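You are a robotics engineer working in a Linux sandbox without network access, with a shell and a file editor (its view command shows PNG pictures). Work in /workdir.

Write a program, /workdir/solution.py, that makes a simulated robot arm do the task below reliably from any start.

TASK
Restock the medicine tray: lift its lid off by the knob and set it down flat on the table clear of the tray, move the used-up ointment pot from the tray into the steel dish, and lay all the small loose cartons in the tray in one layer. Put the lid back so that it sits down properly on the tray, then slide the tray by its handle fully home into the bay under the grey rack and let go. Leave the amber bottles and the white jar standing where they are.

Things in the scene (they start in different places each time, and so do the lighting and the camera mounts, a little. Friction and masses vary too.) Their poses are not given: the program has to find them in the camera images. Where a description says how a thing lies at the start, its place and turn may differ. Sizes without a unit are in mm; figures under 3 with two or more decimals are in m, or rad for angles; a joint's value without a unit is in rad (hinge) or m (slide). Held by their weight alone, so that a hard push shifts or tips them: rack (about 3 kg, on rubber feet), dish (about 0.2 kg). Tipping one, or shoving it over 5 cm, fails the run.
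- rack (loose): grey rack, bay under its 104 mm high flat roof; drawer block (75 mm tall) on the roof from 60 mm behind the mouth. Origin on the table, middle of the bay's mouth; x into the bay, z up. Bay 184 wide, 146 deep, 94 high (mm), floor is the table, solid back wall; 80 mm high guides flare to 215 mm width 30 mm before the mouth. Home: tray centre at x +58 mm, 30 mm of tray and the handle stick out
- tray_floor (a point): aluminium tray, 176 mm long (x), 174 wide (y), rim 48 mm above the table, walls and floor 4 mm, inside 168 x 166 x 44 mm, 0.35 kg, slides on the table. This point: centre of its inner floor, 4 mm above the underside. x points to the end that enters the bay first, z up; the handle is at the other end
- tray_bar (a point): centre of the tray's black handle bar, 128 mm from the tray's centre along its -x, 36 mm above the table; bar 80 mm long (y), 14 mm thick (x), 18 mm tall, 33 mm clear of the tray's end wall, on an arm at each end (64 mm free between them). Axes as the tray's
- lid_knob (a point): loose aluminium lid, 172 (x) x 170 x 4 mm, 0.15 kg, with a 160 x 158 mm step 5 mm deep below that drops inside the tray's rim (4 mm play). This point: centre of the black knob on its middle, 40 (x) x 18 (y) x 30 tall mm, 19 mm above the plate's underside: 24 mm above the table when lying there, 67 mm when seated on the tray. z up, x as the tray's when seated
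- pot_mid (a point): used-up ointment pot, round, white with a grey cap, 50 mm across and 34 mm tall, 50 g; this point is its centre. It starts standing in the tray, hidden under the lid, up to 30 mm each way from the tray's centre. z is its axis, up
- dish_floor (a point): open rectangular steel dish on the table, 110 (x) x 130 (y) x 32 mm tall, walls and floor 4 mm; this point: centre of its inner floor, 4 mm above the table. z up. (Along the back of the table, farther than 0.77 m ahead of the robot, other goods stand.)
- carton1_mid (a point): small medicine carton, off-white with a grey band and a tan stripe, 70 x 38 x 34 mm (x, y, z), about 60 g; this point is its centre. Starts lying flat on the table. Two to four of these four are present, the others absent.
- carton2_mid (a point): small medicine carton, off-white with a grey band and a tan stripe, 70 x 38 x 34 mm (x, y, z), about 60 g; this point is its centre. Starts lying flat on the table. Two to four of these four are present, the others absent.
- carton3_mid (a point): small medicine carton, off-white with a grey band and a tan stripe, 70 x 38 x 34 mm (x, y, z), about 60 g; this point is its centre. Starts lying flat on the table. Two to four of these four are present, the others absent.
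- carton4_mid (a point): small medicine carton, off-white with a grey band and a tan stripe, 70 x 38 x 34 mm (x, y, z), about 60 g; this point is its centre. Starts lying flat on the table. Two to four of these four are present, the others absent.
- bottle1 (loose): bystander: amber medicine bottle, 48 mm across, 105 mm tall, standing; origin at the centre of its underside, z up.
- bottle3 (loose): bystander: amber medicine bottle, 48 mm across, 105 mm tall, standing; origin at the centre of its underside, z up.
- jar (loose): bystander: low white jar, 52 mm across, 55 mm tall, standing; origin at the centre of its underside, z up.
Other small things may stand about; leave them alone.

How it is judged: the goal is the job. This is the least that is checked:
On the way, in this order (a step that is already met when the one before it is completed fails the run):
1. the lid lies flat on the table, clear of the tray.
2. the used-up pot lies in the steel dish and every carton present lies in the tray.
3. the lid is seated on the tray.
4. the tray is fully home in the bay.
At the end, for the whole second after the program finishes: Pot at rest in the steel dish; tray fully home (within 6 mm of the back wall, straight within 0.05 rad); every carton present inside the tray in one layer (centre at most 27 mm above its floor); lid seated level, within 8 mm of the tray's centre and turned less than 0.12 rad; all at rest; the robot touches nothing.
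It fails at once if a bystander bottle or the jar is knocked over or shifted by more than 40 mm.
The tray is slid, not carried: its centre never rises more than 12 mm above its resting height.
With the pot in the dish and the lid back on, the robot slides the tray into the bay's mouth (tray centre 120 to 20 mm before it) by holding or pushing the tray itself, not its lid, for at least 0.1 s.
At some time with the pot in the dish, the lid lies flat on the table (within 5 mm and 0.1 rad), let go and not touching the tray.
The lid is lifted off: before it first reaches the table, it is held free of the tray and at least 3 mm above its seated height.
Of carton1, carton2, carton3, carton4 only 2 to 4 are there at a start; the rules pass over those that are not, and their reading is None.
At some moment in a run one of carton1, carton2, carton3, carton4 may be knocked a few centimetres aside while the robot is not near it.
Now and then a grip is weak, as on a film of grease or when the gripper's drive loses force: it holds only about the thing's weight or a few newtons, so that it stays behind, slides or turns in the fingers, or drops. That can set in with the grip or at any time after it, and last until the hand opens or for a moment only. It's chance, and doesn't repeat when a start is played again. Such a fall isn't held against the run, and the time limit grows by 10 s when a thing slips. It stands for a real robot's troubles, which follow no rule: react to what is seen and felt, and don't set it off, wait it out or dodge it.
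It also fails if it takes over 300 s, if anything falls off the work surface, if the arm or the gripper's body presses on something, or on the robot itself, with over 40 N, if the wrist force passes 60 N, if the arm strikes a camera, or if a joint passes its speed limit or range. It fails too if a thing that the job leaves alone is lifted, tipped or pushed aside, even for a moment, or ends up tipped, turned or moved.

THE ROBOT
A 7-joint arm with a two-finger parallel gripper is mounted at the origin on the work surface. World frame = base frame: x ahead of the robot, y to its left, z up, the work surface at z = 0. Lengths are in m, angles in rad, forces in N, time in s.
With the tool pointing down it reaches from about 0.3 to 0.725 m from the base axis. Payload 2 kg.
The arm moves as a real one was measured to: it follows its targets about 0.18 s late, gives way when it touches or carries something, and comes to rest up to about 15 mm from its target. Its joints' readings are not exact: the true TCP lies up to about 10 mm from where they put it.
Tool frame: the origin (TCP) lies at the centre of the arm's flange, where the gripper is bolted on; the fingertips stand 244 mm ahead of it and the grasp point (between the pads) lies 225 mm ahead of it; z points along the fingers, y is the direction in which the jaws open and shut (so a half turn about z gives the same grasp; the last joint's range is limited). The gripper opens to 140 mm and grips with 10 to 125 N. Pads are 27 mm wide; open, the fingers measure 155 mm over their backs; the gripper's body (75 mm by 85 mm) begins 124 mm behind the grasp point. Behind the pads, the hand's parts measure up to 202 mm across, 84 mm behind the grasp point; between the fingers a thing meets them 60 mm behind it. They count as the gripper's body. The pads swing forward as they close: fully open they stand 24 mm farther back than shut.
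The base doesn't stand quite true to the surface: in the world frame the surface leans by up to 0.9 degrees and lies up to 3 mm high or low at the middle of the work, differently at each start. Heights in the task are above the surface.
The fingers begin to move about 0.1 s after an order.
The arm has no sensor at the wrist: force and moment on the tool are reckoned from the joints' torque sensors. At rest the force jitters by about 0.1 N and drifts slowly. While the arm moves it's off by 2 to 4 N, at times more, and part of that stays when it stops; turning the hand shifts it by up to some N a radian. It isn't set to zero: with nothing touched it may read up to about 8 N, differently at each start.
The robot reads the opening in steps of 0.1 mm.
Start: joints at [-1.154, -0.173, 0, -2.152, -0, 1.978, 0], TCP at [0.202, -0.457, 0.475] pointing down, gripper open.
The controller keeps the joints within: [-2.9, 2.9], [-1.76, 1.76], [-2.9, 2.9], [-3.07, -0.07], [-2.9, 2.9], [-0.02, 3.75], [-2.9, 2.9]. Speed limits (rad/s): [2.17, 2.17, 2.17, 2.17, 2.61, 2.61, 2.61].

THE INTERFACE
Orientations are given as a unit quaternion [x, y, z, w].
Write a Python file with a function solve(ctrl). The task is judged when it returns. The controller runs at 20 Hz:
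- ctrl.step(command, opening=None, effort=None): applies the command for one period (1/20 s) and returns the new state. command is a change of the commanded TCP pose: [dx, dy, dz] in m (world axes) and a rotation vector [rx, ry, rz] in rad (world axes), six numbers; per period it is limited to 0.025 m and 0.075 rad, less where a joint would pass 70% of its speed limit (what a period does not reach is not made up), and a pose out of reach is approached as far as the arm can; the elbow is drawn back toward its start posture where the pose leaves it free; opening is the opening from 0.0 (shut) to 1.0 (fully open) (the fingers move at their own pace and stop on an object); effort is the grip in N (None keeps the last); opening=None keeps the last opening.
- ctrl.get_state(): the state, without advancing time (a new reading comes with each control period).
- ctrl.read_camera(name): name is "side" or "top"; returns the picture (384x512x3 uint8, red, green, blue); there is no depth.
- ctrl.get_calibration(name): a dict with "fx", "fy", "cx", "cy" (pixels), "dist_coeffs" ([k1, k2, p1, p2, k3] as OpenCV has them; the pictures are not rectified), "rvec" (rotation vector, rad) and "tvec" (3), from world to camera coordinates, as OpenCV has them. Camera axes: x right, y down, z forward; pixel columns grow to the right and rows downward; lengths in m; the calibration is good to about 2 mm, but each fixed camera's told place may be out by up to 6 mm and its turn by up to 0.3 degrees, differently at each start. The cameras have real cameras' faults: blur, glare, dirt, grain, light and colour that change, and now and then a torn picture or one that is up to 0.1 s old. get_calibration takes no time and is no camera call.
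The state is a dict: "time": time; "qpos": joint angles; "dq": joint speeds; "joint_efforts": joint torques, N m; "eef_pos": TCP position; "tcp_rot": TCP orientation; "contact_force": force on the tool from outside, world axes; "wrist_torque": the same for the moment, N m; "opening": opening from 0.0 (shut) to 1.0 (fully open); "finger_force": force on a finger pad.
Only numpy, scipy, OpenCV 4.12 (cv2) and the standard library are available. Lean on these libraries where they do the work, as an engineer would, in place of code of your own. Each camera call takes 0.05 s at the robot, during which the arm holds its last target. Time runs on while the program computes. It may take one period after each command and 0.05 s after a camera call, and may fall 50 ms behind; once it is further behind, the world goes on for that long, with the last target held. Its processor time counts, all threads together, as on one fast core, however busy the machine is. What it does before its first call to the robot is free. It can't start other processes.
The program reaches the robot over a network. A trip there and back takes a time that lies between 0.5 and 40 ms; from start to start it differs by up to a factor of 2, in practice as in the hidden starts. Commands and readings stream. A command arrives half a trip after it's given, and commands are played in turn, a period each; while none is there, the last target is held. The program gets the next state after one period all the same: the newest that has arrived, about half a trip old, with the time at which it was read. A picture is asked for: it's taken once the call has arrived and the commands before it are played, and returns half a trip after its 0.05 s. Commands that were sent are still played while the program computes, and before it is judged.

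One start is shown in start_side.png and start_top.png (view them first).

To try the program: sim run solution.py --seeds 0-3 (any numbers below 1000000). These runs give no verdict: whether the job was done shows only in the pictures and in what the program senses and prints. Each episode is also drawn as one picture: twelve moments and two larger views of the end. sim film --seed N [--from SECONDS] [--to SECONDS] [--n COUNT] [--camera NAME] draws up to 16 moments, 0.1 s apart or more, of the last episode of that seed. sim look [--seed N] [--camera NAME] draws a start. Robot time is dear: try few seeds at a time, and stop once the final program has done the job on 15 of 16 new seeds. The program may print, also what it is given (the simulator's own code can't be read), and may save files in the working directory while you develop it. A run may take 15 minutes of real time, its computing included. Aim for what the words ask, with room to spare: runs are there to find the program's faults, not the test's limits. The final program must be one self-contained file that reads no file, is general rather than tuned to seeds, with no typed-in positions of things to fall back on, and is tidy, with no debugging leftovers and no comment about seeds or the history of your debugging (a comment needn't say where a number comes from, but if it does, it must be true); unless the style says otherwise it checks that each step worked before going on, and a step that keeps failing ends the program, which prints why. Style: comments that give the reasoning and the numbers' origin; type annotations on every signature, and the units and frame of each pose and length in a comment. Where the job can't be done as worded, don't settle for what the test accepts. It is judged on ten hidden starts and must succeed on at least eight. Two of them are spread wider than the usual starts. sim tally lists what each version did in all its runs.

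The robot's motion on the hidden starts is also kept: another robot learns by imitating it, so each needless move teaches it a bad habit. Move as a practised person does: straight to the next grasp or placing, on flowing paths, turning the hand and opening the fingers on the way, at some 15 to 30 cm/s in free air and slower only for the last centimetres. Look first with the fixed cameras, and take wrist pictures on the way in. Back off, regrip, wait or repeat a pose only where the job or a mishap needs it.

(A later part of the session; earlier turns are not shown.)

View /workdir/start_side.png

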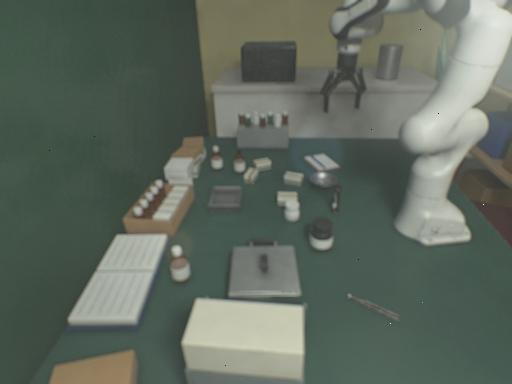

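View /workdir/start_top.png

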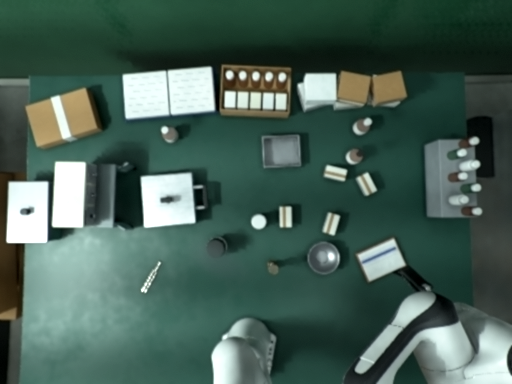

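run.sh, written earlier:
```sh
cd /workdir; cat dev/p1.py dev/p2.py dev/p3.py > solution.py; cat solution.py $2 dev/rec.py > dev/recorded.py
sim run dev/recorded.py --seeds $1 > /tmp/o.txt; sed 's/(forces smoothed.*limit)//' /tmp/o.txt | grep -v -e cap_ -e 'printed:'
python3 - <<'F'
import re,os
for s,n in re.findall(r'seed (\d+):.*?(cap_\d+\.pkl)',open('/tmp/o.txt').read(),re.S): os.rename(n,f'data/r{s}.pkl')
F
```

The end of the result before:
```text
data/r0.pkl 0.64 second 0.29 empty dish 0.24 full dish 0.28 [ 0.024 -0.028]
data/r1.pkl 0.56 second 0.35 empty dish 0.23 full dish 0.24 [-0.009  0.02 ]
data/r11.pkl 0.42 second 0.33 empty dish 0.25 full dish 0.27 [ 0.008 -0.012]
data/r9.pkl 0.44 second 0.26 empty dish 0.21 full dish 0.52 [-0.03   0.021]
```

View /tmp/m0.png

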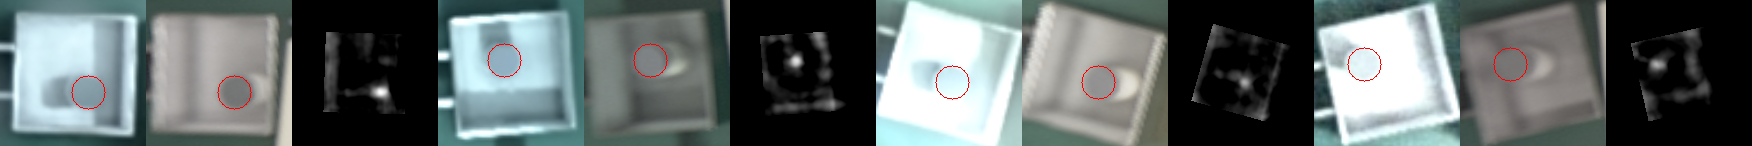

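```bash
cd /workdir; PYTHONPATH=dev python3 - <<'E'
from ed import sub
sub('dev/p1.py','def find_pot(','''def change(before: View, after: View, pose: Vector, size: Vector) -> float:
    """How unlike (0 to 2) two pictures are in the fine detail on top of a box at a flat pose."""
    points = to_world(pose, np.insert(patch(size, 30), 2, size[2], 1))
    details = [view.sample(view.red / (cv2.blur(view.red, (9, 9)) + 10), points) for view in (before, after)]
    return float(1 - np.corrcoef(details)[0, 1])


def find_pot(''','''        direction = (sign or 1) * direction ** power * (view.camera.flatten(view.hidden, grid, z) == 0)
''','''        direction = (sign or 1) * direction ** power * (view.camera.flatten(view.hidden, grid, z) == 0)
        direction *= to_wall < -0.003  # a corner of the walls is much like half a circle
''','''    x, y = np.mgrid[-20''','''    to_wall = box_distance(holder, inside, grid.xy)
    x, y = np.mgrid[-20''','score[box_distance(holder, inside, grid.xy) > 0.002 - POT[0] / 2] = 0','score[np.abs(to_local(holder, grid.xy)).max(-1) > spread] = 0',
('def find_pot(','    to_wall'),'''def find_pot(top: View, side: View, tray: Array, spread: float) -> tuple[Array, float]:
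    """Likeliest place (x, y) of the pot standing in the tray (a flat pose), up to spread each way
    from its centre, and how clear it is (0 to 1)."""
    grid = Grid.about(tray, 0.65 * TRAY_INSIDE[0], 0.0015)
''','box_distance(holder, inside,','box_distance(tray, TRAY_INSIDE,','to_local(holder','to_local(tray','- holder[:2]','- tray[:2]')
sub('dev/tpot.py',"e=find_pot(top,side,dish,(.102,.122))[1]","e=[change(V(P[0]),top,dish,(.1,.12,.032)),change(V(P[1]),side,dish,(.1,.12,.032)),change(V(P[0]),V(P[-1]),dish,(.1,.12,.032))]","tray,TRAY_INSIDE)","tray,.06)",
("    print(fn","    r=["),"    print(fn,'%.2f second %.2f'%(c,S[np.linalg.norm(g.xy-p,axis=2)>.012].max()),np.round(e,2),to_local(tray,p).round(3))\n")
sub('dev/p3.py',('    def spot_pot_in_tray','        self.pot = Thing(np.append(place'),'''    def spot_pot_in_tray(self, spread: float) -> float:
        """Note the pot's likeliest place within spread of the tray's centre; returns how clear it is."""
        place, clarity = find_pot(self.top, self.side, self.tray, spread)
''','np.add(POT[:2], 2 * 0.04))','0.042)',
('        lost = self.arm.pose()\n        for place in (lost, self.tray, self.dish):\n            self.stand_back(place)\n            self.track_tray()\n            self.track_cartons()','    def move_carton'),
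'''        lost = self.arm.pose()
        for _ in self.viewpoints(lost):
            self.track_cartons()
            new = self.newcomer()
            if new is not None:
                self.pot = Thing(new[0], POT if new[1] > 0.85 else POT_ON_SIDE)
                return False
            clarity = self.spot_pot_in_tray((TRAY_INSIDE[0] - POT[0]) / 2)
            if clarity > POT_CLARITY and box_distance(self.tray, TRAY, lost) < 0.05:
                return False
            # Its grey cap hardly shows on steel, but the dish does not look as it did when empty.
            if (self.top.sees(self.dish, DISH_EDGES) > 0.9 and box_distance(self.dish, DISH, lost) < 0.1
                    and change(self.first_top, self.top, self.dish, np.subtract(DISH, (0.01, 0.01, 0))) > 0.1):
                return True
            for lying in find_boxes(self.top, POT_ON_SIDE, Grid.about(self.tray, 0.13, 0.003), 3, 0.2):
                if box_distance(self.tray, TRAY, lying) < -0.015:
                    self.pot = Thing(lying, POT_ON_SIDE, FLOOR)
                    return False
        raise Failure("the pot was not found again")

''','''        lost = self.arm.pose()
        for place in (lost, self.tray, self.dish):
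            self.stand_back(place)
            self.track_tray()
''','''        for _ in self.viewpoints(self.arm.pose()):
''','''    def attempt(''','''    def viewpoints(self, lost: Vector) -> Iterator[None]:
        """Look at the place (x, y) where a thing was lost and then, if asked, at what the arm hid."""
        for place in (lost, None):
            self.stand_back(self.arm.target if place is None else place)
            self.track_tray()
            yield

    def attempt(''','''        self.top, self.side = top, side  # the newest pictures
''','''        self.top, self.side = top, side  # the newest pictures
        self.first_top = top
''')
sub('dev/p1.py','Callable, Named','Callable, Iterator, Named')
E
bash dev/run.sh 5,11,16,22; python3 dev/tpot.py
```

```text
seed 5: ran (51.28 s, 0.25 s of it while the program computed)
  peaks : {'wrist_N': 8.31, 'joint_speed': 0.39}
    39.9 s, putting the lid back: the lid does not sit down
    done: the tray is restocked and home
    e! 1/6.3 | H! 3/3.0 | e 1/1.7 | H! 1/-2.8 | e 1/1.6 | H! 2/0.2 | e 1/2.3 | H! 1/-0.6 | e! 1/1.3 | H! 3/0.4 | e 1/2.0
    end [-1.5 -0.3] -0.003 eye [ -4.  -1.  -1.   3.   2.  -2.  -5.   5. -10.] weak []
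seed 11: ran (76.67 s, 0.64 s of it while the program computed)
  peaks : {'wrist_N': 13.86, 'joint_speed': 0.68}
    29.1 s, moving a carton: a finger came down on something
    65.3 s, putting the lid back: the lid does not sit down
    done: the tray is restocked and home
    e! 2/0.7 | H! 1/-2.7 | e 0/1.1 | H! 0/1.2 | e 1/0.4 | H! 0/-4.1 | e! 4/21.4 | e 1/2.5 | H! 1/-0.2 | e 2/2.2 | H! 2/-1.7 | e 1/2.2 | H! 1/-2.0 | e! 0/-1.1 | H! 4/-1.3 | e 1/2.1
    end [-1.7 -0.1] 0.001 eye [-10.   1.  -0.   4.   4.  -7.  -2.  -4.   8.] weak []
seed 16: ran (59.29 s, 0.23 s of it while the program computed)
  peaks : {'wrist_N': 11.73, 'joint_speed': 0.5}
    48.2 s, putting the lid back: the lid does not sit down
    done: the tray is restocked and home
    e! 3/5.5 | H! 0/-2.8 | e 1/2.5 | H! 1/1.8 | e 1/2.7 | H! 0/-6.7 | e 1/2.7 | H! 0/-1.2 | e 1/2.9 | H! 1/-1.5 | e! 1/0.6 | H! 2/-0.8 | e 1/2.1
    end [-1.9 -0. ] -0.001 eye [-7. -4. -4. -0. 10. -8. -7.  2.  7.] weak []
seed 22: ran (72.5 s, 0.25 s of it while the program computed)
  peaks : {'wrist_N': 8.28, 'joint_speed': 0.54}
    53.0 s, putting the lid back: the lid does not sit down
    61.4 s, putting the lid back: the lid does not sit down
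    done: the tray is restocked and home
    e! 2/1.8 | H! 1/2.3 | e 0/2.0 | H! 0/0.2 | e 1/1.8 | H! 1/-3.4 | e 2/0.3 | H! 1/-2.0 | e 1/1.7 | H! 3/-12.7 | e 1/2.5 | H! 0/-1.8 | e! 1/0.4 | H! 1/1.3 | e! 2/2.7 | H! 1/1.1 | e 0/1.9
    end [-1.5 -1.1] 0.001 eye [ -3.   1. -15.   1.   1.  -4.  -4.   6.   4.] weak [36]
seed 5 drawn, picture: /workdir/pics/film_40_5.png
seed 11 drawn, picture: /workdir/pics/film_40_11.png
seed 16 drawn, picture: /workdir/pics/film_40_16.png
seed 22 drawn, picture: /workdir/pics/film_40_22.png
4 run
data/r0.pkl 0.64 second 0.29 [0.   0.   0.91] [ 0.024 -0.028]
data/r1.pkl 0.56 second 0.35 [0.   0.   0.16] [-0.009  0.02 ]
data/r11.pkl 0.46 second 0.29 [0.02 0.   0.21] [ 0.007 -0.012]
data/r16.pkl 0.52 second 0.30 [0.01 0.   0.09] [-0.018  0.011]
data/r22.pkl 0.57 second 0.32 [0.02 0.59 0.18] [ 0.003 -0.008]
data/r5.pkl 0.62 second 0.30 [0.   0.   0.05] [-0.002  0.029]
data/r9.pkl 0.44 second 0.26 [0.01 0.   0.07] [-0.03   0.021]
```

```bash
cd /workdir; cat > dev/tl.py <<'E'
import pickle,glob,sys
from p1 import *
ims=[]
for s in sys.argv[1:]:
    d=pickle.load(open(f'data/r{s}.pkl','rb')); P=d['pics']
    for p in P[8:]:
      if abs(p['pose'][2]+p['off'][2]-.058)<.008 and p['name']=='side' and not p['hold']:
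        c=Camera(d['cal']['side']); c.centre=p['centre']; v=View(c,[p['rgb']],p['balls']); f=v.fit(p['tray'],LID_SEATED_EDGES,(7,3,2))
        f0=View(c,[P[1]['rgb']],P[1]['balls']).fit(P[2]['tray'],LID_SEATED_EDGES,(7,3,2))
        print(s,round(p['state']['time']),(to_local(p['tray'],f.pose)*1e3).round(1),np.round([f.pose[2]-p['tray'][2],*f[1:]],2),'start',(to_local(P[2]['tray'],f0.pose)*1e3).round(1),np.round(f0[1:],2),'tray moved',(to_local(P[2]['tray'],p['tray'])*1e3).round(1))
        cc=c.project([[*p['tray'][:2],.05]])[0].round(); o=cv2.resize(cv2.getRectSubPix(p['rgb'][...,::-1].copy(),(91,91),tuple(cc)),None,fx=4,fy=4,interpolation=cv2.INTER_CUBIC)
        for q,col in((f.pose,(0,0,255)),(p['tray'],(0,255,0))):
            for u in c.project(to_world(q,LID_SEATED_EDGES[:,:3])): cv2.circle(o,tuple(np.round((u-cc+45.5)*4-.5).astype(int)),1,col,-1)
        ims.append(o)
while len(ims)%4: ims.append(ims[0]*0)
cv2.imwrite('/tmp/m1.png',np.vstack([np.hstack(ims[i:i+4]) for i in range(0,len(ims),4)]))
E
python3 dev/tl.py 1 9 5 11 16 22; python3 dev/pp.py 11 24 33 >/dev/null
```

View /tmp/m1.png

View /tmp/m0.png

```text
1 41 [1.7 0.7] [0.   0.85 1.   0.55] start [2.4 0. ] [0.98 1.   0.61] tray moved [0.6 7.2]
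9 59 [ 7.8 -0.9] [0.02 0.9  0.99 0.69] start [6.3 0. ] [1.  1.  0.8] tray moved [0.4 0.7]
5 40 [10.8 -0.3] [0.01 0.68 1.   0.89] start [10.2 -1.6] [0.8  1.   1.21] tray moved [0.8 3.9]
11 65 [ 8.1 -0.5] [0.01 0.86 0.91 0.7 ] start [ 5.9 -0.5] [0.83 1.   0.64] tray moved [-1.1  9.3]
16 48 [ 8.  -0.9] [-0.01  0.89  1.    0.61] start [6.4 0.2] [0.98 1.   0.82] tray moved [1.4 6.3]
22 53 [11.   1.4] [0.01 0.93 1.   0.95] start [8.6 0.1] [0.75 1.   0.91] tray moved [1.  4.8]
22 61 [15.6  0.3] [-0.    0.71  1.    0.78] start [8.6 0.1] [0.75 1.   0.91] tray moved [1.  4.8]
```

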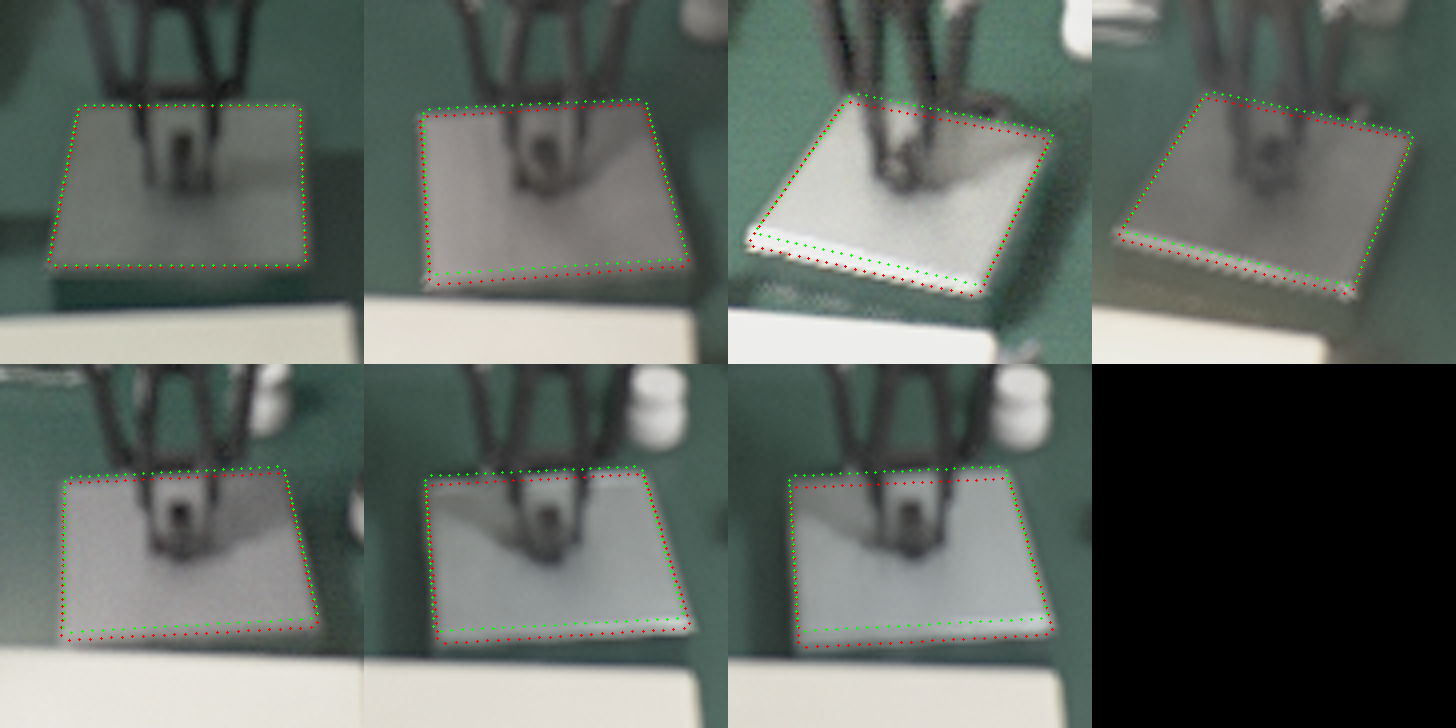

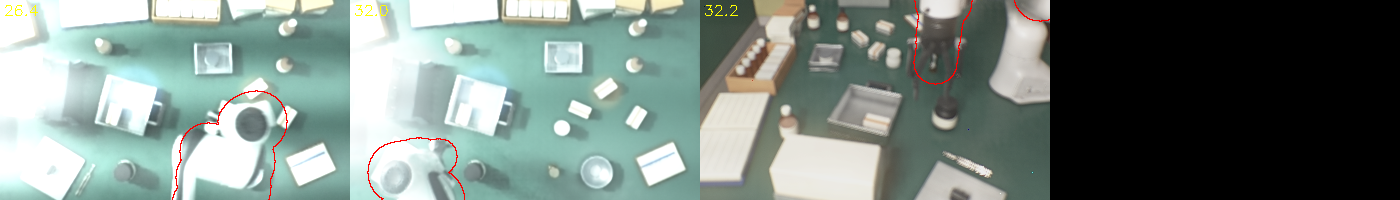

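```bash
cd /workdir; PYTHONPATH=dev python3 - <<'E'
from ed import sub
sub('dev/p1.py',('def align_side_camera','def find_rack'),'''def fit_covered_tray(side: View, guess: Array) -> Fit:
    """The tray with its lid on, in a side picture: the lid's far edge and the tray's other three."""
    toward = to_local(guess, side.camera.place)
    lid_far, tray_far = (edges[:, 3:5] @ toward < -0.7 * np.hypot(*toward) for edges in (LID_SEATED_EDGES, TRAY_EDGES))
    return side.fit(guess, np.vstack([LID_SEATED_EDGES[lid_far], TRAY_EDGES[~tray_far]]), (7, 3, 2))


def align_side_camera(side: View, tray: Array) -> None:
    """Shift the side camera's calibration so that it sees the covered tray where the top one does."""
    places = [(*pose[:2], TRAY[2]) for pose in (tray, fit_covered_tray(side, tray).pose)]
    side.camera.centre += np.diff(side.camera.project(places), axis=0)[0]


def find_fingers(side: View, hand: Array) -> tuple[Array, float] | None:
    """The fingers round the knob, dark against the lid, near a hand pose: the level direction
    (x, y) across the line of sight, and how far they are from hand in that direction."""
    sight = np.arctan2(*(hand[:2] - side.camera.place[:2])[::-1])
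    across, steps = heading(sight + np.pi / 2), np.arange(-0.06, 0.0601, 0.0005)
    points = [(*(hand[:2] + across * s), hand[2] + up) for s in steps for up in (0.006, 0.012, 0.018, 0.024, 0.03)]
    slope = np.gradient(side.sample(side.red, points).reshape(len(steps), -1).mean(1))
    half = ((KNOB[1] / 2 + PAD_THICK) * abs(np.cos(sight - hand[3])) + PAD_WIDTH / 2 * abs(np.sin(sight - hand[3])))
    fall, rise = (np.maximum(sign * np.interp(steps + sign * half, steps, slope, 0, 0), 0) for sign in (-1, 1))
    best = (fall * rise).argmax()
    return (across, float(steps[best])) if min(fall[best], rise[best]) > 0.4 else None


''')
sub('dev/p3.py',('        held = self.look("side")','        end = np.insert'),'''        hand = self.taken + self.eye.offset(self.taken)
        fingers = find_fingers(self.look("side"), hand)
        if fingers is not None:
            across, shift = fingers
            self.eye.learn(self.eye.row(hand, across), across @ (hand - self.taken)[:2] + shift, 0.001)
''','self.look("side").fit(self.tray, LID_SEATED_EDGES, (7, 3, 2))','fit_covered_tray(self.look("side"), self.tray)')
E
cat > dev/tl.py <<'E'
import pickle,glob,sys
from p1 import *
for s in sys.argv[1:]:
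    d=pickle.load(open(f'data/r{s}.pkl','rb')); P=d['pics']; c=Camera(d['cal']['side']); V=lambda p:View(c,[p['rgb']],p['balls']); t0=P[2]['tray']; align_side_camera(V(P[1]),t0)
    p=P[3]; h=p['pose']+p['off']*(0,0,1,0); r=find_fingers(V(p),h); f=fit_covered_tray(V(p),t0)
    fin=[np.kron(a,(1,h[0]-.5125,h[1]))@d['terms'] for a in np.eye(3)[:2]]
    print(s,'fingers',r and round(r[1]*1e3,1),'final e',r and round(r[0]@fin*1e3,1),'silh',(to_local(t0,f.pose)*1e3).round(1),'tray',(to_local(t0,P[7]['tray'])*1e3).round(1),end=' ')
    for p in P[8:]:
      if abs(p['pose'][2]+p['off'][2]-.058)<.008 and p['name']=='side' and not p['hold']:
        f=fit_covered_tray(V(p),p['tray']); print('seat',(to_local(p['tray'],f.pose)*1e3).round(1),round(quality(f),2),end=' ')
    print()
E
python3 dev/tl.py 0 1 9 5 11 16 22; python3 - <<'E'
import pickle,numpy as np
np.set_printoptions(precision=3,suppress=True)
d=pickle.load(open('data/r11.pkl','rb'))
for l in d['log']:
    if 25.8<l[5]['time']<29.2 and int(l[5]['time']*20)%4==0: print(round(l[5]['time'],2),l[0],l[1],round(l[5]['opening']*140))
for p in d['pics']: 
    if 19<p['state']['time']<50: print(round(p['state']['time'],1),p['name'],p['pose'],p['off'])
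E
```

```text
25.82 [ 0.428 -0.063  0.151 -0.416] [ 0.431 -0.026  0.151 -0.397] 70
26.02 [ 0.422 -0.118  0.151 -0.444] [ 0.424 -0.08   0.15  -0.424] 70
26.22 [ 0.416 -0.173  0.151 -0.472] [ 0.419 -0.132  0.152 -0.451] 70
26.64 [ 0.418 -0.205  0.151 -0.519] [ 0.414 -0.208  0.149 -0.486] 70
26.84 [ 0.454 -0.203  0.151 -0.728] [ 0.426 -0.202  0.151 -0.537] 70
27.04 [ 0.513 -0.172  0.15  -1.028] [ 0.462 -0.194  0.156 -0.756] 70
27.24 [ 0.571 -0.136  0.14  -1.326] [ 0.508 -0.176  0.153 -1.025] 70
27.44 [ 0.612 -0.102  0.117 -1.518] [ 0.562 -0.144  0.143 -1.3  ] 70
27.64 [ 0.618 -0.095  0.081 -1.546] [ 0.616 -0.098  0.115 -1.552] 70
27.84 [ 0.618 -0.095  0.062 -1.546] [ 0.635 -0.075  0.059 -1.577] 70
28.04 [ 0.618 -0.095  0.053 -1.546] [ 0.631 -0.09   0.049 -1.585] 70
28.24 [ 0.618 -0.095  0.05  -1.546] [ 0.626 -0.093  0.053 -1.574] 70
28.44 [ 0.618 -0.095  0.049 -1.546] [ 0.623 -0.088  0.048 -1.565] 70
28.64 [ 0.618 -0.095  0.049 -1.546] [ 0.621 -0.091  0.047 -1.561] 70
28.84 [ 0.618 -0.095  0.039 -1.546] [ 0.62  -0.093  0.047 -1.556] 70
29.04 [ 0.618 -0.095  0.023 -1.546] [ 0.617 -0.092  0.037 -1.553] 70
22.3 side [ 0.463  0.231  0.088 -0.266] [-0.01   0.003 -0.001  0.   ]
24.0 top [ 0.462  0.232  0.013 -0.268] [-0.01   0.003 -0.     0.   ]
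26.4 top [ 0.417 -0.169  0.153 -0.47 ] [-0.009  0.002 -0.003  0.   ]
32.0 top [ 0.319  0.253  0.139 -1.552] [-0.01   0.003 -0.     0.   ]
32.2 side [ 0.32   0.253  0.139 -1.554] [-0.01   0.003 -0.     0.   ]
33.5 top [ 0.385  0.049  0.151 -1.751] [-0.01   0.003 -0.001  0.   ]
35.6 top [ 0.471 -0.183  0.012 -1.98 ] [-0.009  0.003 -0.003  0.   ]
38.3 side [ 0.535  0.208  0.09  -0.276] [-0.01   0.003 -0.001  0.   ]
39.8 top [ 0.536  0.209  0.016 -0.272] [-0.01   0.003 -0.001  0.   ]
42.0 top [ 0.476 -0.15   0.152 -0.464] [-0.009  0.003 -0.003  0.   ]
44.0 top [ 0.441 -0.384  0.014 -0.584] [-0.009  0.002 -0.004  0.   ]
47.5 side [ 0.444  0.159  0.089 -0.27 ] [-0.01   0.004 -0.001  0.   ]
49.1 top [ 0.441  0.162  0.015 -0.268] [-0.01   0.004 -0.001  0.   ]
Traceback (most recent call last):
  File "/workdir/dev/tl.py", line 5, in <module>
    p=P[3]; h=p['pose']+p['off']*(0,0,1,0); r=find_fingers(V(p),h); f=fit_covered_tray(V(p),t0)
                                              ~~~~~~~~~~~~^^^^^^^^
  File "/workdir/dev/p1.py", line 376, in find_fingers
    half = ((KNOB[1] / 2 + PAD_THICK) * abs(np.cos(sight - hand[3])) + PAD_WIDTH / 2 * abs(np.sin(sight - hand[3])))
                           ^^^^^^^^^
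NameError: name 'PAD_THICK' is not defined. Did you mean: 'BAR_THICK'?
```

```bash
cd /workdir; PYTHONPATH=dev python3 - <<'E'
from ed import sub
sub('dev/p2.py','PAD_WIDTH, PAD_THICK = 0.027, 0.0075\n','')
sub('dev/p1.py','REACH = (0.30','PAD_WIDTH, PAD_THICK = 0.027, 0.0075  # a fingertip, tool frame x and y\nREACH = (0.30',
('        depths = (arm_balls','            cv2.circle'),'        for (u, v), radius in zip(*camera.discs(arm_balls)):\n',
'    def flatten(','''    def discs(self, balls: Array) -> tuple[Array, Array]:
        """Centres (n, 2) and radii, px, of world spheres (n, 4: centre, radius)."""
        depths = (balls[:, :3] - self.place) @ self.rotation[2]
        return self.project(balls[:, :3]), self.focal[0] * balls[:, 3] / depths

    def flatten(''')
sub('dev/p3.py',('        top = self.top\n        unseen','    def newcomer'),'''        moved = False
        for index, thing in enumerate(self.loose):
            if thing.base > 0 or thing.size != CARTON or self.top.sees(thing.pose, CARTON_EDGES) < 0.99:
                continue
            pose = fit_box(self.top, thing.pose, CARTON)
            if pose is None or apart(pose, thing.pose) > 0.003:
                others = [other.pose for other in self.loose if other is not thing]
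                for pose in self.cartons_on_table(Grid.about(thing.pose, 0.12, WORK.cell), others, 1):
                    self.loose[index] = Thing(pose, CARTON)
                    moved |= apart(pose, thing.pose) > 0.003
        return moved

    def cartons_on_table(self, grid: Grid, known: list[Array], wanted: int, size: Vector = CARTON) -> list[Array]:
        """Flat poses of up to wanted cartons on the bare table, besides those at the known poses."""
        found: list[Array] = []
        for lenience in (0.0, 0.25):  # one that touches something shows less of its outline
            if len(found) >= wanted:
                break
            for pose in find_boxes(self.top, size, grid, 24 if grid is WORK else 6, lenience):
                if (TABLE.read(self.clutter.to_any, pose[None])[0] > 0.008
                        and min(box_distance(*thing, pose) for thing in self.furniture()) > 0
                        and all(apart(pose, other) > 0.028 for other in known + found)):
                    found.append(pose)
        return found[:wanted]

    def cartons_in(self, holder: Array, extent: Vector, size: Vector) -> list[Thing]:
        """The carton, if any, that has fallen into the tray or the dish (flat pose and size)."""
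        top, grid = self.top.tinted(2, -1), Grid.about(holder, 0.15, 0.003)
        for lenience in (0.0, 0.15, 0.3):
            for pose in find_boxes(top, np.add(size, (0, 0, FLOOR)), grid, 6, lenience):
                if box_distance(holder, extent, pose) < 0 and all(apart(pose, p) > 0.02 for p in self.laid):
                    flat = self.room(to_world(pose, patch(size, 9))).min() > -0.001
                    return [Thing(pose, size, FLOOR if flat else 0.02)]  # else it is propped up
        return []

''','''        known = [(self.tray, TRAY), (self.handle(), HANDLE), (self.dish, DISH)]
''','','known + [thing[:2] for thing in self.loose])','self.furniture() + [thing[:2] for thing in self.loose])',
'    def read(self','''    def furniture(self) -> list[tuple[Array, Vector]]:
        """Rectangles (flat pose, size) of the tray, its handle and the dish."""
        return [(self.tray, TRAY), (self.handle(), HANDLE), (self.dish, DISH)]

    def read(self''','[(self.lid, LID), (self.tray, TRAY), (self.dish, DISH)] +','[(self.lid, LID)] + self.furniture() +',
'        glanced = apart(arm.target, grasp.hand) < 0.3\n','        glanced = self.sight_margin(grasp.hand) < 45  # too close for another picture to add anything\n',
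'apart(arm.target, grasp.hand) > 0.22:','self.sight_margin(grasp.hand) > 32:  # a carton, a knock and two periods\' way',
'    def track_tray','''    def sight_margin(self, point: Array) -> float:
        """How far (px) a world point is from being hidden from the top camera by the arm."""
        centres, radii = self.cameras["top"].discs(self.arm.balls())
        return float(np.min(np.linalg.norm(centres - self.cameras["top"].project([point[:3]]), axis=1) - radii))

    def track_tray''',
('        for _ in self.viewpoints(self.arm.pose()):','            self.loose = loose'),'''        lost, wanted = self.arm.pose(), self.count - len(self.laid)
        for _ in self.viewpoints(lost):
            loose = [t for t in self.loose if self.top.sees(t.pose, CARTON_EDGES) < 0.9]
            for size in (CARTON, CARTON_ON_END):
                found = self.cartons_on_table(WORK, [t.pose for t in loose], wanted - len(loose), size)
                loose += [Thing(pose, size) for pose in found]
                for holder in self.furniture():
                    if len(loose) < wanted and box_distance(*holder, lost) < 0.1:
                        loose += self.cartons_in(*holder, size)
''','(0.01, 0.01, 0))) > 0.1)','(0.01, 0.01, 0))) > 0.035)','POT_CLARITY = 0.25','POT_CLARITY = 0.34')
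E
python3 dev/tl.py 0 1 9 5 11 16 22
```

```text
0 fingers -1.0 final e -1.4 silh [ 0.3 -0.5] tray [-0.4 -0.8] seat [ 2.1 -0.1] 0.74 seat [ 1.2 -1.1] 0.86 
1 fingers -10.5 final e -9.0 silh [ 0. 10.] tray [0.6 7.2] seat [-1.1  0.7] 0.86 
9 fingers -1.0 final e 1.2 silh [ 1.8 -0.1] tray [0.5 0.6] seat [ 1.5 -0.9] 0.96 
5 fingers -9.0 final e -3.8 silh [1.9 6. ] tray [0.9 3.8] seat [0.5 0.9] 0.84 
11 fingers -19.0 final e -10.2 silh [ 1.4 10.4] tray [-1.2  9.1] seat [ 1.7 -0.1] 0.87 
16 fingers -10.0 final e -7.5 silh [1.  7.6] tray [1.5 6.2] seat [ 1.5 -1.2] 0.89 
22 fingers -9.5 final e -6.3 silh [1.5 5.7] tray [0. 0.] seat [-2.1  1.2] 0.95 seat [2. 0.] 0.72
```

```bash
cd /workdir; cat > dev/tf.py <<'E'
import pickle,glob,sys
from p1 import *
ims=[]
for s in sys.argv[1:]:
    d=pickle.load(open(f'data/r{s}.pkl','rb')); P=d['pics']; c=Camera(d['cal']['side']); V=lambda p:View(c,[p['rgb']],p['balls']); t0=P[2]['tray']; align_side_camera(V(P[1]),t0)
    p=P[3]; h=p['pose']+p['off']*(0,0,1,0); r=find_fingers(V(p),h); print(s,r,(to_local(t0,h)*1e3).round(1))
    cc=c.project([h[:3]])[0].round(); o=cv2.resize(cv2.getRectSubPix(p['rgb'][...,::-1].copy(),(81,61),tuple(cc)),None,fx=5,fy=5,interpolation=cv2.INTER_CUBIC)
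    q=np.r_[h[:2]+r[0]*r[1],h[3]]
    for u in c.project(to_world(q,[(x,y,h[2]+z) for x in(-.0135,.0135) for y in(-.0165,.0165) for z in(0,.015,.03)]+list(LID_SEATED_EDGES[::3,:3]))): cv2.circle(o,tuple(np.round((u-cc+(40.5,30.5))*5-.5).astype(int)),1,(0,0,255),-1)
    ims.append(o)
cv2.imwrite('/tmp/m1.png',np.hstack(ims))
E
python3 dev/tf.py 1 5 11 22
```

View /tmp/m1.png

```text
1 (array([0.98693382, 0.16112613]), -0.010499999999999954) [-0.4 -0. ]
5 (array([0.98390907, 0.1786699 ]), -0.008999999999999952) [-0.6  0.1]
11 (array([0.99806703, 0.06214661]), -0.01899999999999996) [-0.3 -0.1]
22 (array([0.99925952, 0.03847623]), -0.009499999999999953) [ 0.5 -0.2]
```

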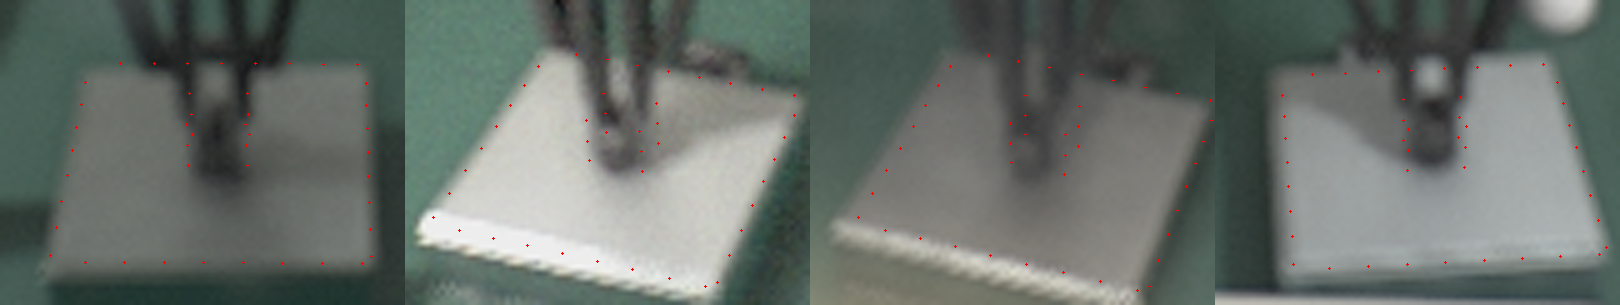

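```bash
cd /workdir; PYTHONPATH=dev python3 - <<'E'
from ed import sub
sub('dev/p1.py',('    half = ((KNOB','\n\n\ndef find_rack'),'''    # How wide the two look together depends on the light and on their turn.
    halves = np.arange(0.011, 0.0191, 0.001)[:, None]
    fall, rise = (np.maximum(sign * np.interp(steps + sign * halves, steps, slope, 0, 0), 0) for sign in (-1, 1))
    strength = np.sqrt(fall * rise).max(0)
    return (across, float(steps[strength.argmax()])) if strength.max() > 0.4 else None''')
sub('dev/p3.py','''        fingers = find_fingers(self.look("side"), hand)
''','''        side = self.look("side")
        # Two measures of where the jaws are: the tray that they have drawn along, to within the
        # lid's play, and the fingers themselves.
        tray, fingers = fit_covered_tray(side, self.lid), find_fingers(side, hand)
        if self.lid_z == LID_TOP_SEATED and quality(tray) > 0.5:
            self.learn_across(tray.pose, self.taken, 0.002)
''','+ shift, 0.001)','+ shift, 0.0013)')
E
python3 dev/tl.py 0 1 9 5 11 16 22 | cut -c1-50; bash dev/run.sh 12,18,100-103
```

```text
0 fingers -1.5 final e -1.4 silh [ 0.3 -0.5] tray 
1 fingers -11.0 final e -9.0 silh [ 0. 10.] tray [
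9 fingers 9.0 final e 1.2 silh [ 1.8 -0.1] tray [0
5 fingers -8.0 final e -3.8 silh [1.9 6. ] tray [0
11 fingers -10.0 final e -10.2 silh [ 1.4 10.4] tr
16 fingers -10.0 final e -7.5 silh [1.  7.6] tray 
22 fingers -8.5 final e -6.3 silh [1.5 5.7] tray [
seed 12: ran (70.23 s, 0.45 s of it while the program computed)
  peaks : {'wrist_N': 10.93, 'joint_speed': 0.48}
    26.9 s, moving a carton: it would not go into the tray and was put back
    done: the tray is restocked and home
    e! 3/3.6 | H! 2/5.6 | e 1/1.2 | H! 1/4.2 | e 1/1.1 | H! 1/34.2 | H! 2/32.3 | H! 1/31.6 | H! 2/0.4 | e 1/2.3 | H! 0/-4.2 | e 1/0.4 | H! 1/-1.2 | e 1/1.4 | H! 0/-3.9 | e! 0/2.7 | H! 3/1.1 | e 1/1.0
    end [0.2 0.6] -0.003 eye [ -5.   1.  -3.   4.  -0.   1.  -6. -11.   8.] weak [5]
seed 18: ran (48.23 s, 0.28 s of it while the program computed)
  peaks : {'wrist_N': 9.95, 'joint_speed': 0.55}
    done: the tray is restocked and home
    e! 1/7.4 | H! 3/2.4 | e 1/0.6 | H! 1/2.0 | e 1/1.4 | H! 1/5.4 | e 1/1.6 | H! 2/-3.1 | e! 1/-1.2 | H! 1/-1.4 | e 1/1.5
    end [-1.3  0.8] -0.004 eye [-1. -2. -7.  2.  0.  2. -6. -1. -4.] weak [20]
seed 100: ran (60.04 s, 0.34 s of it while the program computed)
  peaks : {'wrist_N': 8.46, 'joint_speed': 0.55}
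    5.8 s, taking the lid off: it slipped out of the fingers
    done: the tray is restocked and home
    e! 1/3.4 | e! 1/0.2 | H! 0/0.5 | e 1/2.7 | H! 0/0.5 | e 1/1.4 | H! 2/-3.1 | e 1/2.7 | H! 1/-3.4 | e 2/0.2 | H! 2/-2.7 | e! 1/-0.8 | H! 2/-0.8 | e 1/2.0
    end [-0.1 -0.3] 0.001 eye [-6.  2. -9. -4.  0. -9. -4.  5.  1.] weak [5]
seed 101: ran (71.83 s, 0.31 s of it while the program computed)
  peaks : {'wrist_N': 10.5, 'joint_speed': 0.57}
    6.0 s, taking the lid off: it slipped out of the fingers
    done: the tray is restocked and home
    e! 1/1.0 | e! 0/-1.5 | H! 2/7.2 | e 1/2.8 | H! 0/1.8 | e 1/1.5 | H! 1/-1.6 | e 0/2.4 | H! 0/1.7 | e 1/1.3 | H! 2/-13.7 | e 2/2.4 | H! 1/0.9 | e! 0/1.4 | H! 3/2.0 | e 1/1.5
    end [ 0.3 -0.1] -0.002 eye [ -3.   2.  -6.  -0.   1.   0.  -3. -12.   9.] weak [5]
seed 102: ran (72.13 s, 0.28 s of it while the program computed)
  peaks : {'wrist_N': 10.09, 'joint_speed': 0.48}
    5.7 s, taking the lid off: it slipped out of the fingers
    done: the tray is restocked and home
    e! 2/4.9 | e! 1/0.2 | H! 2/1.6 | e 1/1.9 | H! 1/-1.0 | e 1/1.4 | H! 0/-0.2 | e 0/1.5 | H! 0/-0.2 | e 1/2.1 | H! 0/-2.0 | e 2/0.7 | H! 2/0.5 | e! 1/0.4 | H! 3/-0.6 | e 1/1.6
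    end [ 0.4 -0.2] -0.003 eye [ 1.  6. -8.  9. -2. -7. -4.  3. -5.] weak [5]
seed 103: ran (48.38 s, 0.62 s of it while the program computed)
  peaks : {'wrist_N': 19.54, 'joint_speed': 0.48}
    27.6 s, moving a carton: a finger came down on something
    33.6 s, moving a carton: a finger came down on something
    38.9 s, moving a carton: a finger came down on something
    44.3 s, moving a carton: a finger came down on something
    stopped: moving a carton failed 4 times
    e! 1/2.8 | H! 1/-2.6 | e 1/2.5 | H! 1/-1.4 | e 1/1.8 | H! 0/-1.9 | e! 0/16.0 | e! 0/14.8 | e! 1/14.8 | e! 1/14.8
    end [-234.9  129.1] -0.542 eye [ -8. -11.   8.   8.   4.  -1.  -3.  -2.   2.] weak [13]
seed 12 drawn, picture: /workdir/pics/film_46_12.png
seed 18 drawn, picture: /workdir/pics/film_46_18.png
seed 100 drawn, picture: /workdir/pics/film_46_100.png
seed 101 drawn, picture: /workdir/pics/film_46_101.png
seed 102 drawn, picture: /workdir/pics/film_46_102.png
seed 103 drawn, picture: /workdir/pics/film_46_103.png
6 run
```

```bash
cd /workdir; python3 dev/pp.py 103 22 34; cp /tmp/m0.png /tmp/m1.png; python3 dev/z.py 12:s:21 12:s:22.3 12:s:23.5 12:s:37; python3 dev/pl.py 12 17 28;  python3 - <<'E'
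import pickle,numpy as np
np.set_printoptions(precision=3,suppress=True)
for s,a,b in((103,22,34),(12,17,38)):
  for p in pickle.load(open(f'data/r{s}.pkl','rb'))['pics']: 
    if a<p['state']['time']<b: print(round(p['state']['time'],1),p['name'],p['pose'],p['off'])
for s in (100,12):
  for l in pickle.load(open(f'data/r{s}.pkl','rb'))['log']:
    if 5.3<l[5]['time']<6: print(s,round(l[5]['time'],2),l[1][2].round(3),round(l[5]['opening']*140,1),round(l[5]['finger_force'],1))
E
```

View /tmp/m1.png

View /tmp/m0.png

```text
4.5 learn [0. 0. 1.] surprise -2.8 sd 6.5
5.2 learn [1.  0.1 0. ] surprise -4.9 sd 6.5
5.2 learn [1.  0.1 0. ] surprise -2.6 sd 2.3
9.8 learn [0. 0. 0.] surprise 2.6 sd 7.3
9.8 learn [-0.1  1.   0. ] surprise 6.3 sd 7.8
9.8 learn [0.8 1.1 0. ] surprise 12.1 sd 5.0
23.8 learn [0. 0. 0.] surprise 1.9 sd 6.6
22.3 side [0.493 0.208 0.093 0.151] [-0.006  0.008 -0.003  0.   ]
23.9 top [0.494 0.213 0.018 0.156] [-0.006  0.008 -0.003  0.   ]
25.9 top [ 0.53  -0.141  0.101 -0.122] [-0.009  0.008 -0.003  0.   ]
30.6 top [ 0.4    0.07   0.142 -0.306] [-0.006  0.008 -0.003  0.   ]
30.8 side [ 0.401  0.069  0.141 -0.308] [-0.006  0.008 -0.003  0.   ]
31.8 top [ 0.378 -0.091  0.151 -0.345] [-0.007  0.008 -0.003  0.   ]
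17.2 top [ 0.468 -0.158  0.014  0.812] [-0.005 -0.001 -0.004  0.   ]
19.8 side [ 0.433  0.265  0.094 -0.235] [-0.006 -0.002 -0.003  0.   ]
21.1 side [ 0.434  0.267  0.088 -0.235] [-0.006 -0.002 -0.003  0.   ]
22.4 side [ 0.426  0.267  0.088 -0.236] [-0.006 -0.002 -0.003  0.   ]
27.0 top [ 0.471 -0.159  0.017  0.813] [-0.005 -0.001 -0.004  0.   ]
29.8 top [0.354 0.199 0.143 0.809] [-0.006 -0.002 -0.003  0.   ]
30.0 side [0.355 0.199 0.143 0.807] [-0.006 -0.002 -0.003  0.   ]
31.2 top [0.486 0.011 0.114 0.809] [-0.005 -0.001 -0.004  0.   ]
32.9 top [ 0.464 -0.156  0.014  0.805] [-0.005 -0.001 -0.004  0.   ]
35.6 side [ 0.431  0.265  0.094 -0.229] [-0.006 -0.002 -0.003  0.   ]
37.1 top [ 0.438  0.263  0.016 -0.225] [-0.006  0.002 -0.003  0.   ]
100 5.41 0.06 15.4 60.4
100 5.46 0.06 15.4 60.3
100 5.51 0.06 17.4 13.4
100 5.56 0.061 17.7 7.2
100 5.61 0.064 17.7 6.4
100 5.66 0.068 17.7 5.8
100 5.71 0.075 17.7 5.2
100 5.76 0.084 17.7 3.5
100 5.81 0.095 3.4 0.0
100 5.86 0.107 0.1 0.0
100 5.91 0.119 0.0 0.0
100 5.96 0.128 0.0 0.0
12 5.42 0.059 15.5 60.3
12 5.47 0.059 16.0 48.6
12 5.53 0.059 16.9 26.5
12 5.58 0.06 17.0 24.3
12 5.62 0.061 17.0 24.0
12 5.67 0.065 17.0 24.0
12 5.72 0.072 17.0 24.0
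12 5.78 0.081 17.0 24.0
12 5.83 0.092 17.0 24.0
12 5.88 0.104 17.0 24.0
12 5.92 0.116 17.0 24.0
12 5.97 0.127 17.0 24.0
```

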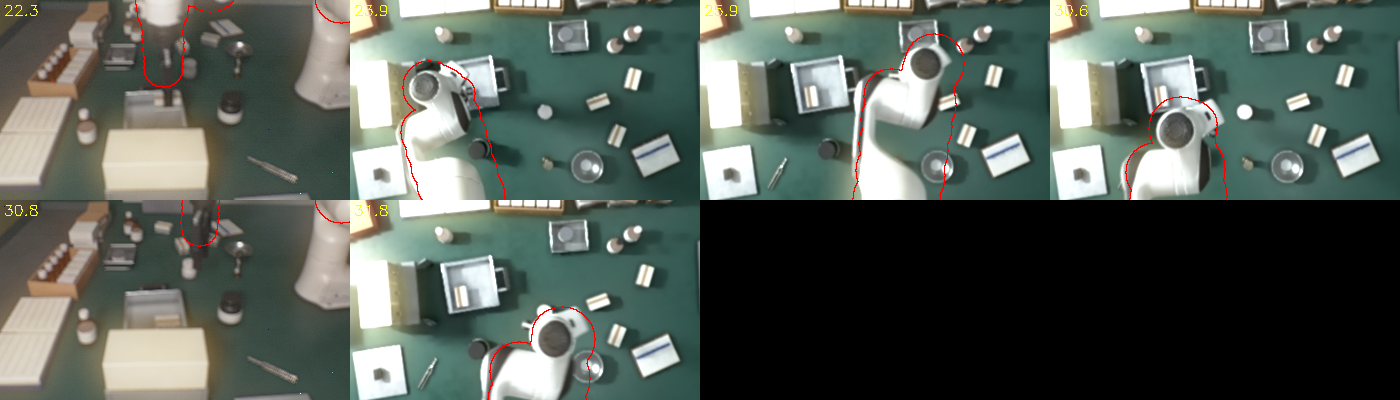

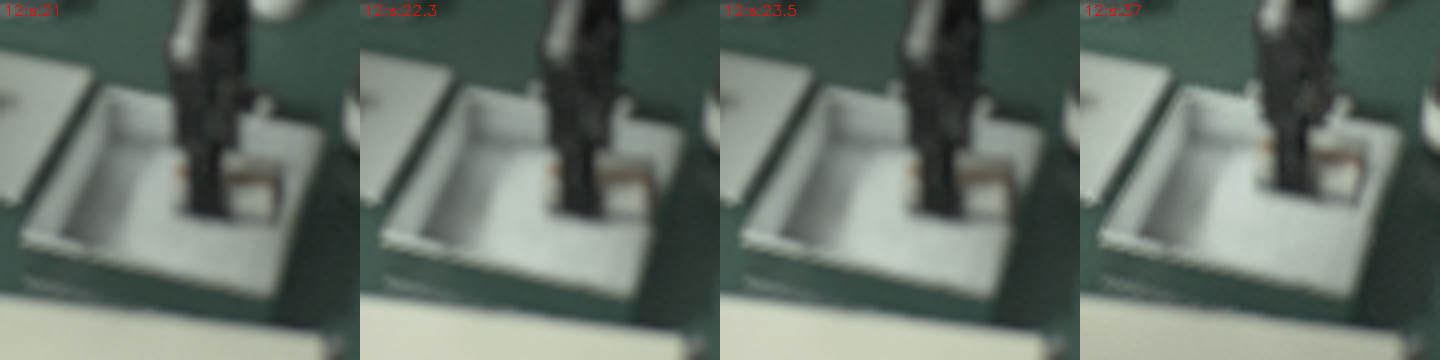

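```bash
cd /workdir; cat > dev/th.py <<'E'
import pickle,glob,sys
from p1 import *
ims=[];lids=[]
def crop(c,p,P,w,h,k,pts):
    cc=c.project([P])[0].round(); o=cv2.resize(cv2.getRectSubPix(p['rgb'][...,::-1].copy(),(w,h),tuple(cc)),None,fx=k,fy=k,interpolation=cv2.INTER_CUBIC)
    if len(pts):
      for u in c.project(pts): cv2.circle(o,tuple(np.round((u-cc+(w/2,h/2))*k-.5).astype(int)),1,(0,0,255),-1)
    return o
for s in sys.argv[1:]:
    d=pickle.load(open(f'data/r{s}.pkl','rb')); P=d['pics']; c=Camera(d['cal']['side']); V=lambda p:View(c,[p['rgb']],p['balls']); t0=P[2]['tray']; align_side_camera(V(P[1]),t0)
    for p in P:
        if p['name']=='side' and p['hold'] and .03<p['hold']<.042:
            h=p['pose']+p['off']; z=h[2]+.02; r=find_held_carton(V(p),h[[0,1,3]],z)
            o=crop(c,p,[*h[:2],z],51,35,4,[] if r is None else to_world([*r,h[3]],[(x,y,z) for x in(-.035,.035) for y in(-.019,0,.019)]))
            ims.append(cv2.putText(o,'%s %d %s'%(s,p['state']['time'],'-' if r is None else round(1e3*heading(h[3])@(r-h[:2]))),(0,12),0,.45,(0,255,255)))
    ct=Camera(d['cal']['top'])
    for p in P[3:]:
        h=p['pose']+p['off']
        if p['name']=='top' and h[2]<.03:
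            f=View(ct,[p['rgb']],p['balls']).fit(h[[0,1,3]],LID_LYING_EDGES,(6,3,2))
            lids.append(cv2.putText(crop(ct,p,h[:3],68,68,3,to_world(f.pose,LID_LYING_EDGES[::2,:3])),'%s %.2f %.2f %.1f %.3f'%(s,*f[1:],f.pose[2]-h[3]),(0,12),0,.4,(255,0,255))); break
while len(ims)%8: ims.append(ims[0]*0)
while len(lids)%8: lids.append(lids[0]*0)
cv2.imwrite('/tmp/m1.png',np.vstack([np.hstack(L[i:i+8]) for L in(ims,lids) for i in range(0,len(L),8)]))
E
python3 dev/th.py 1 5 9 11 12 16 18 22 100 101 102 103
```

View /tmp/m1.png

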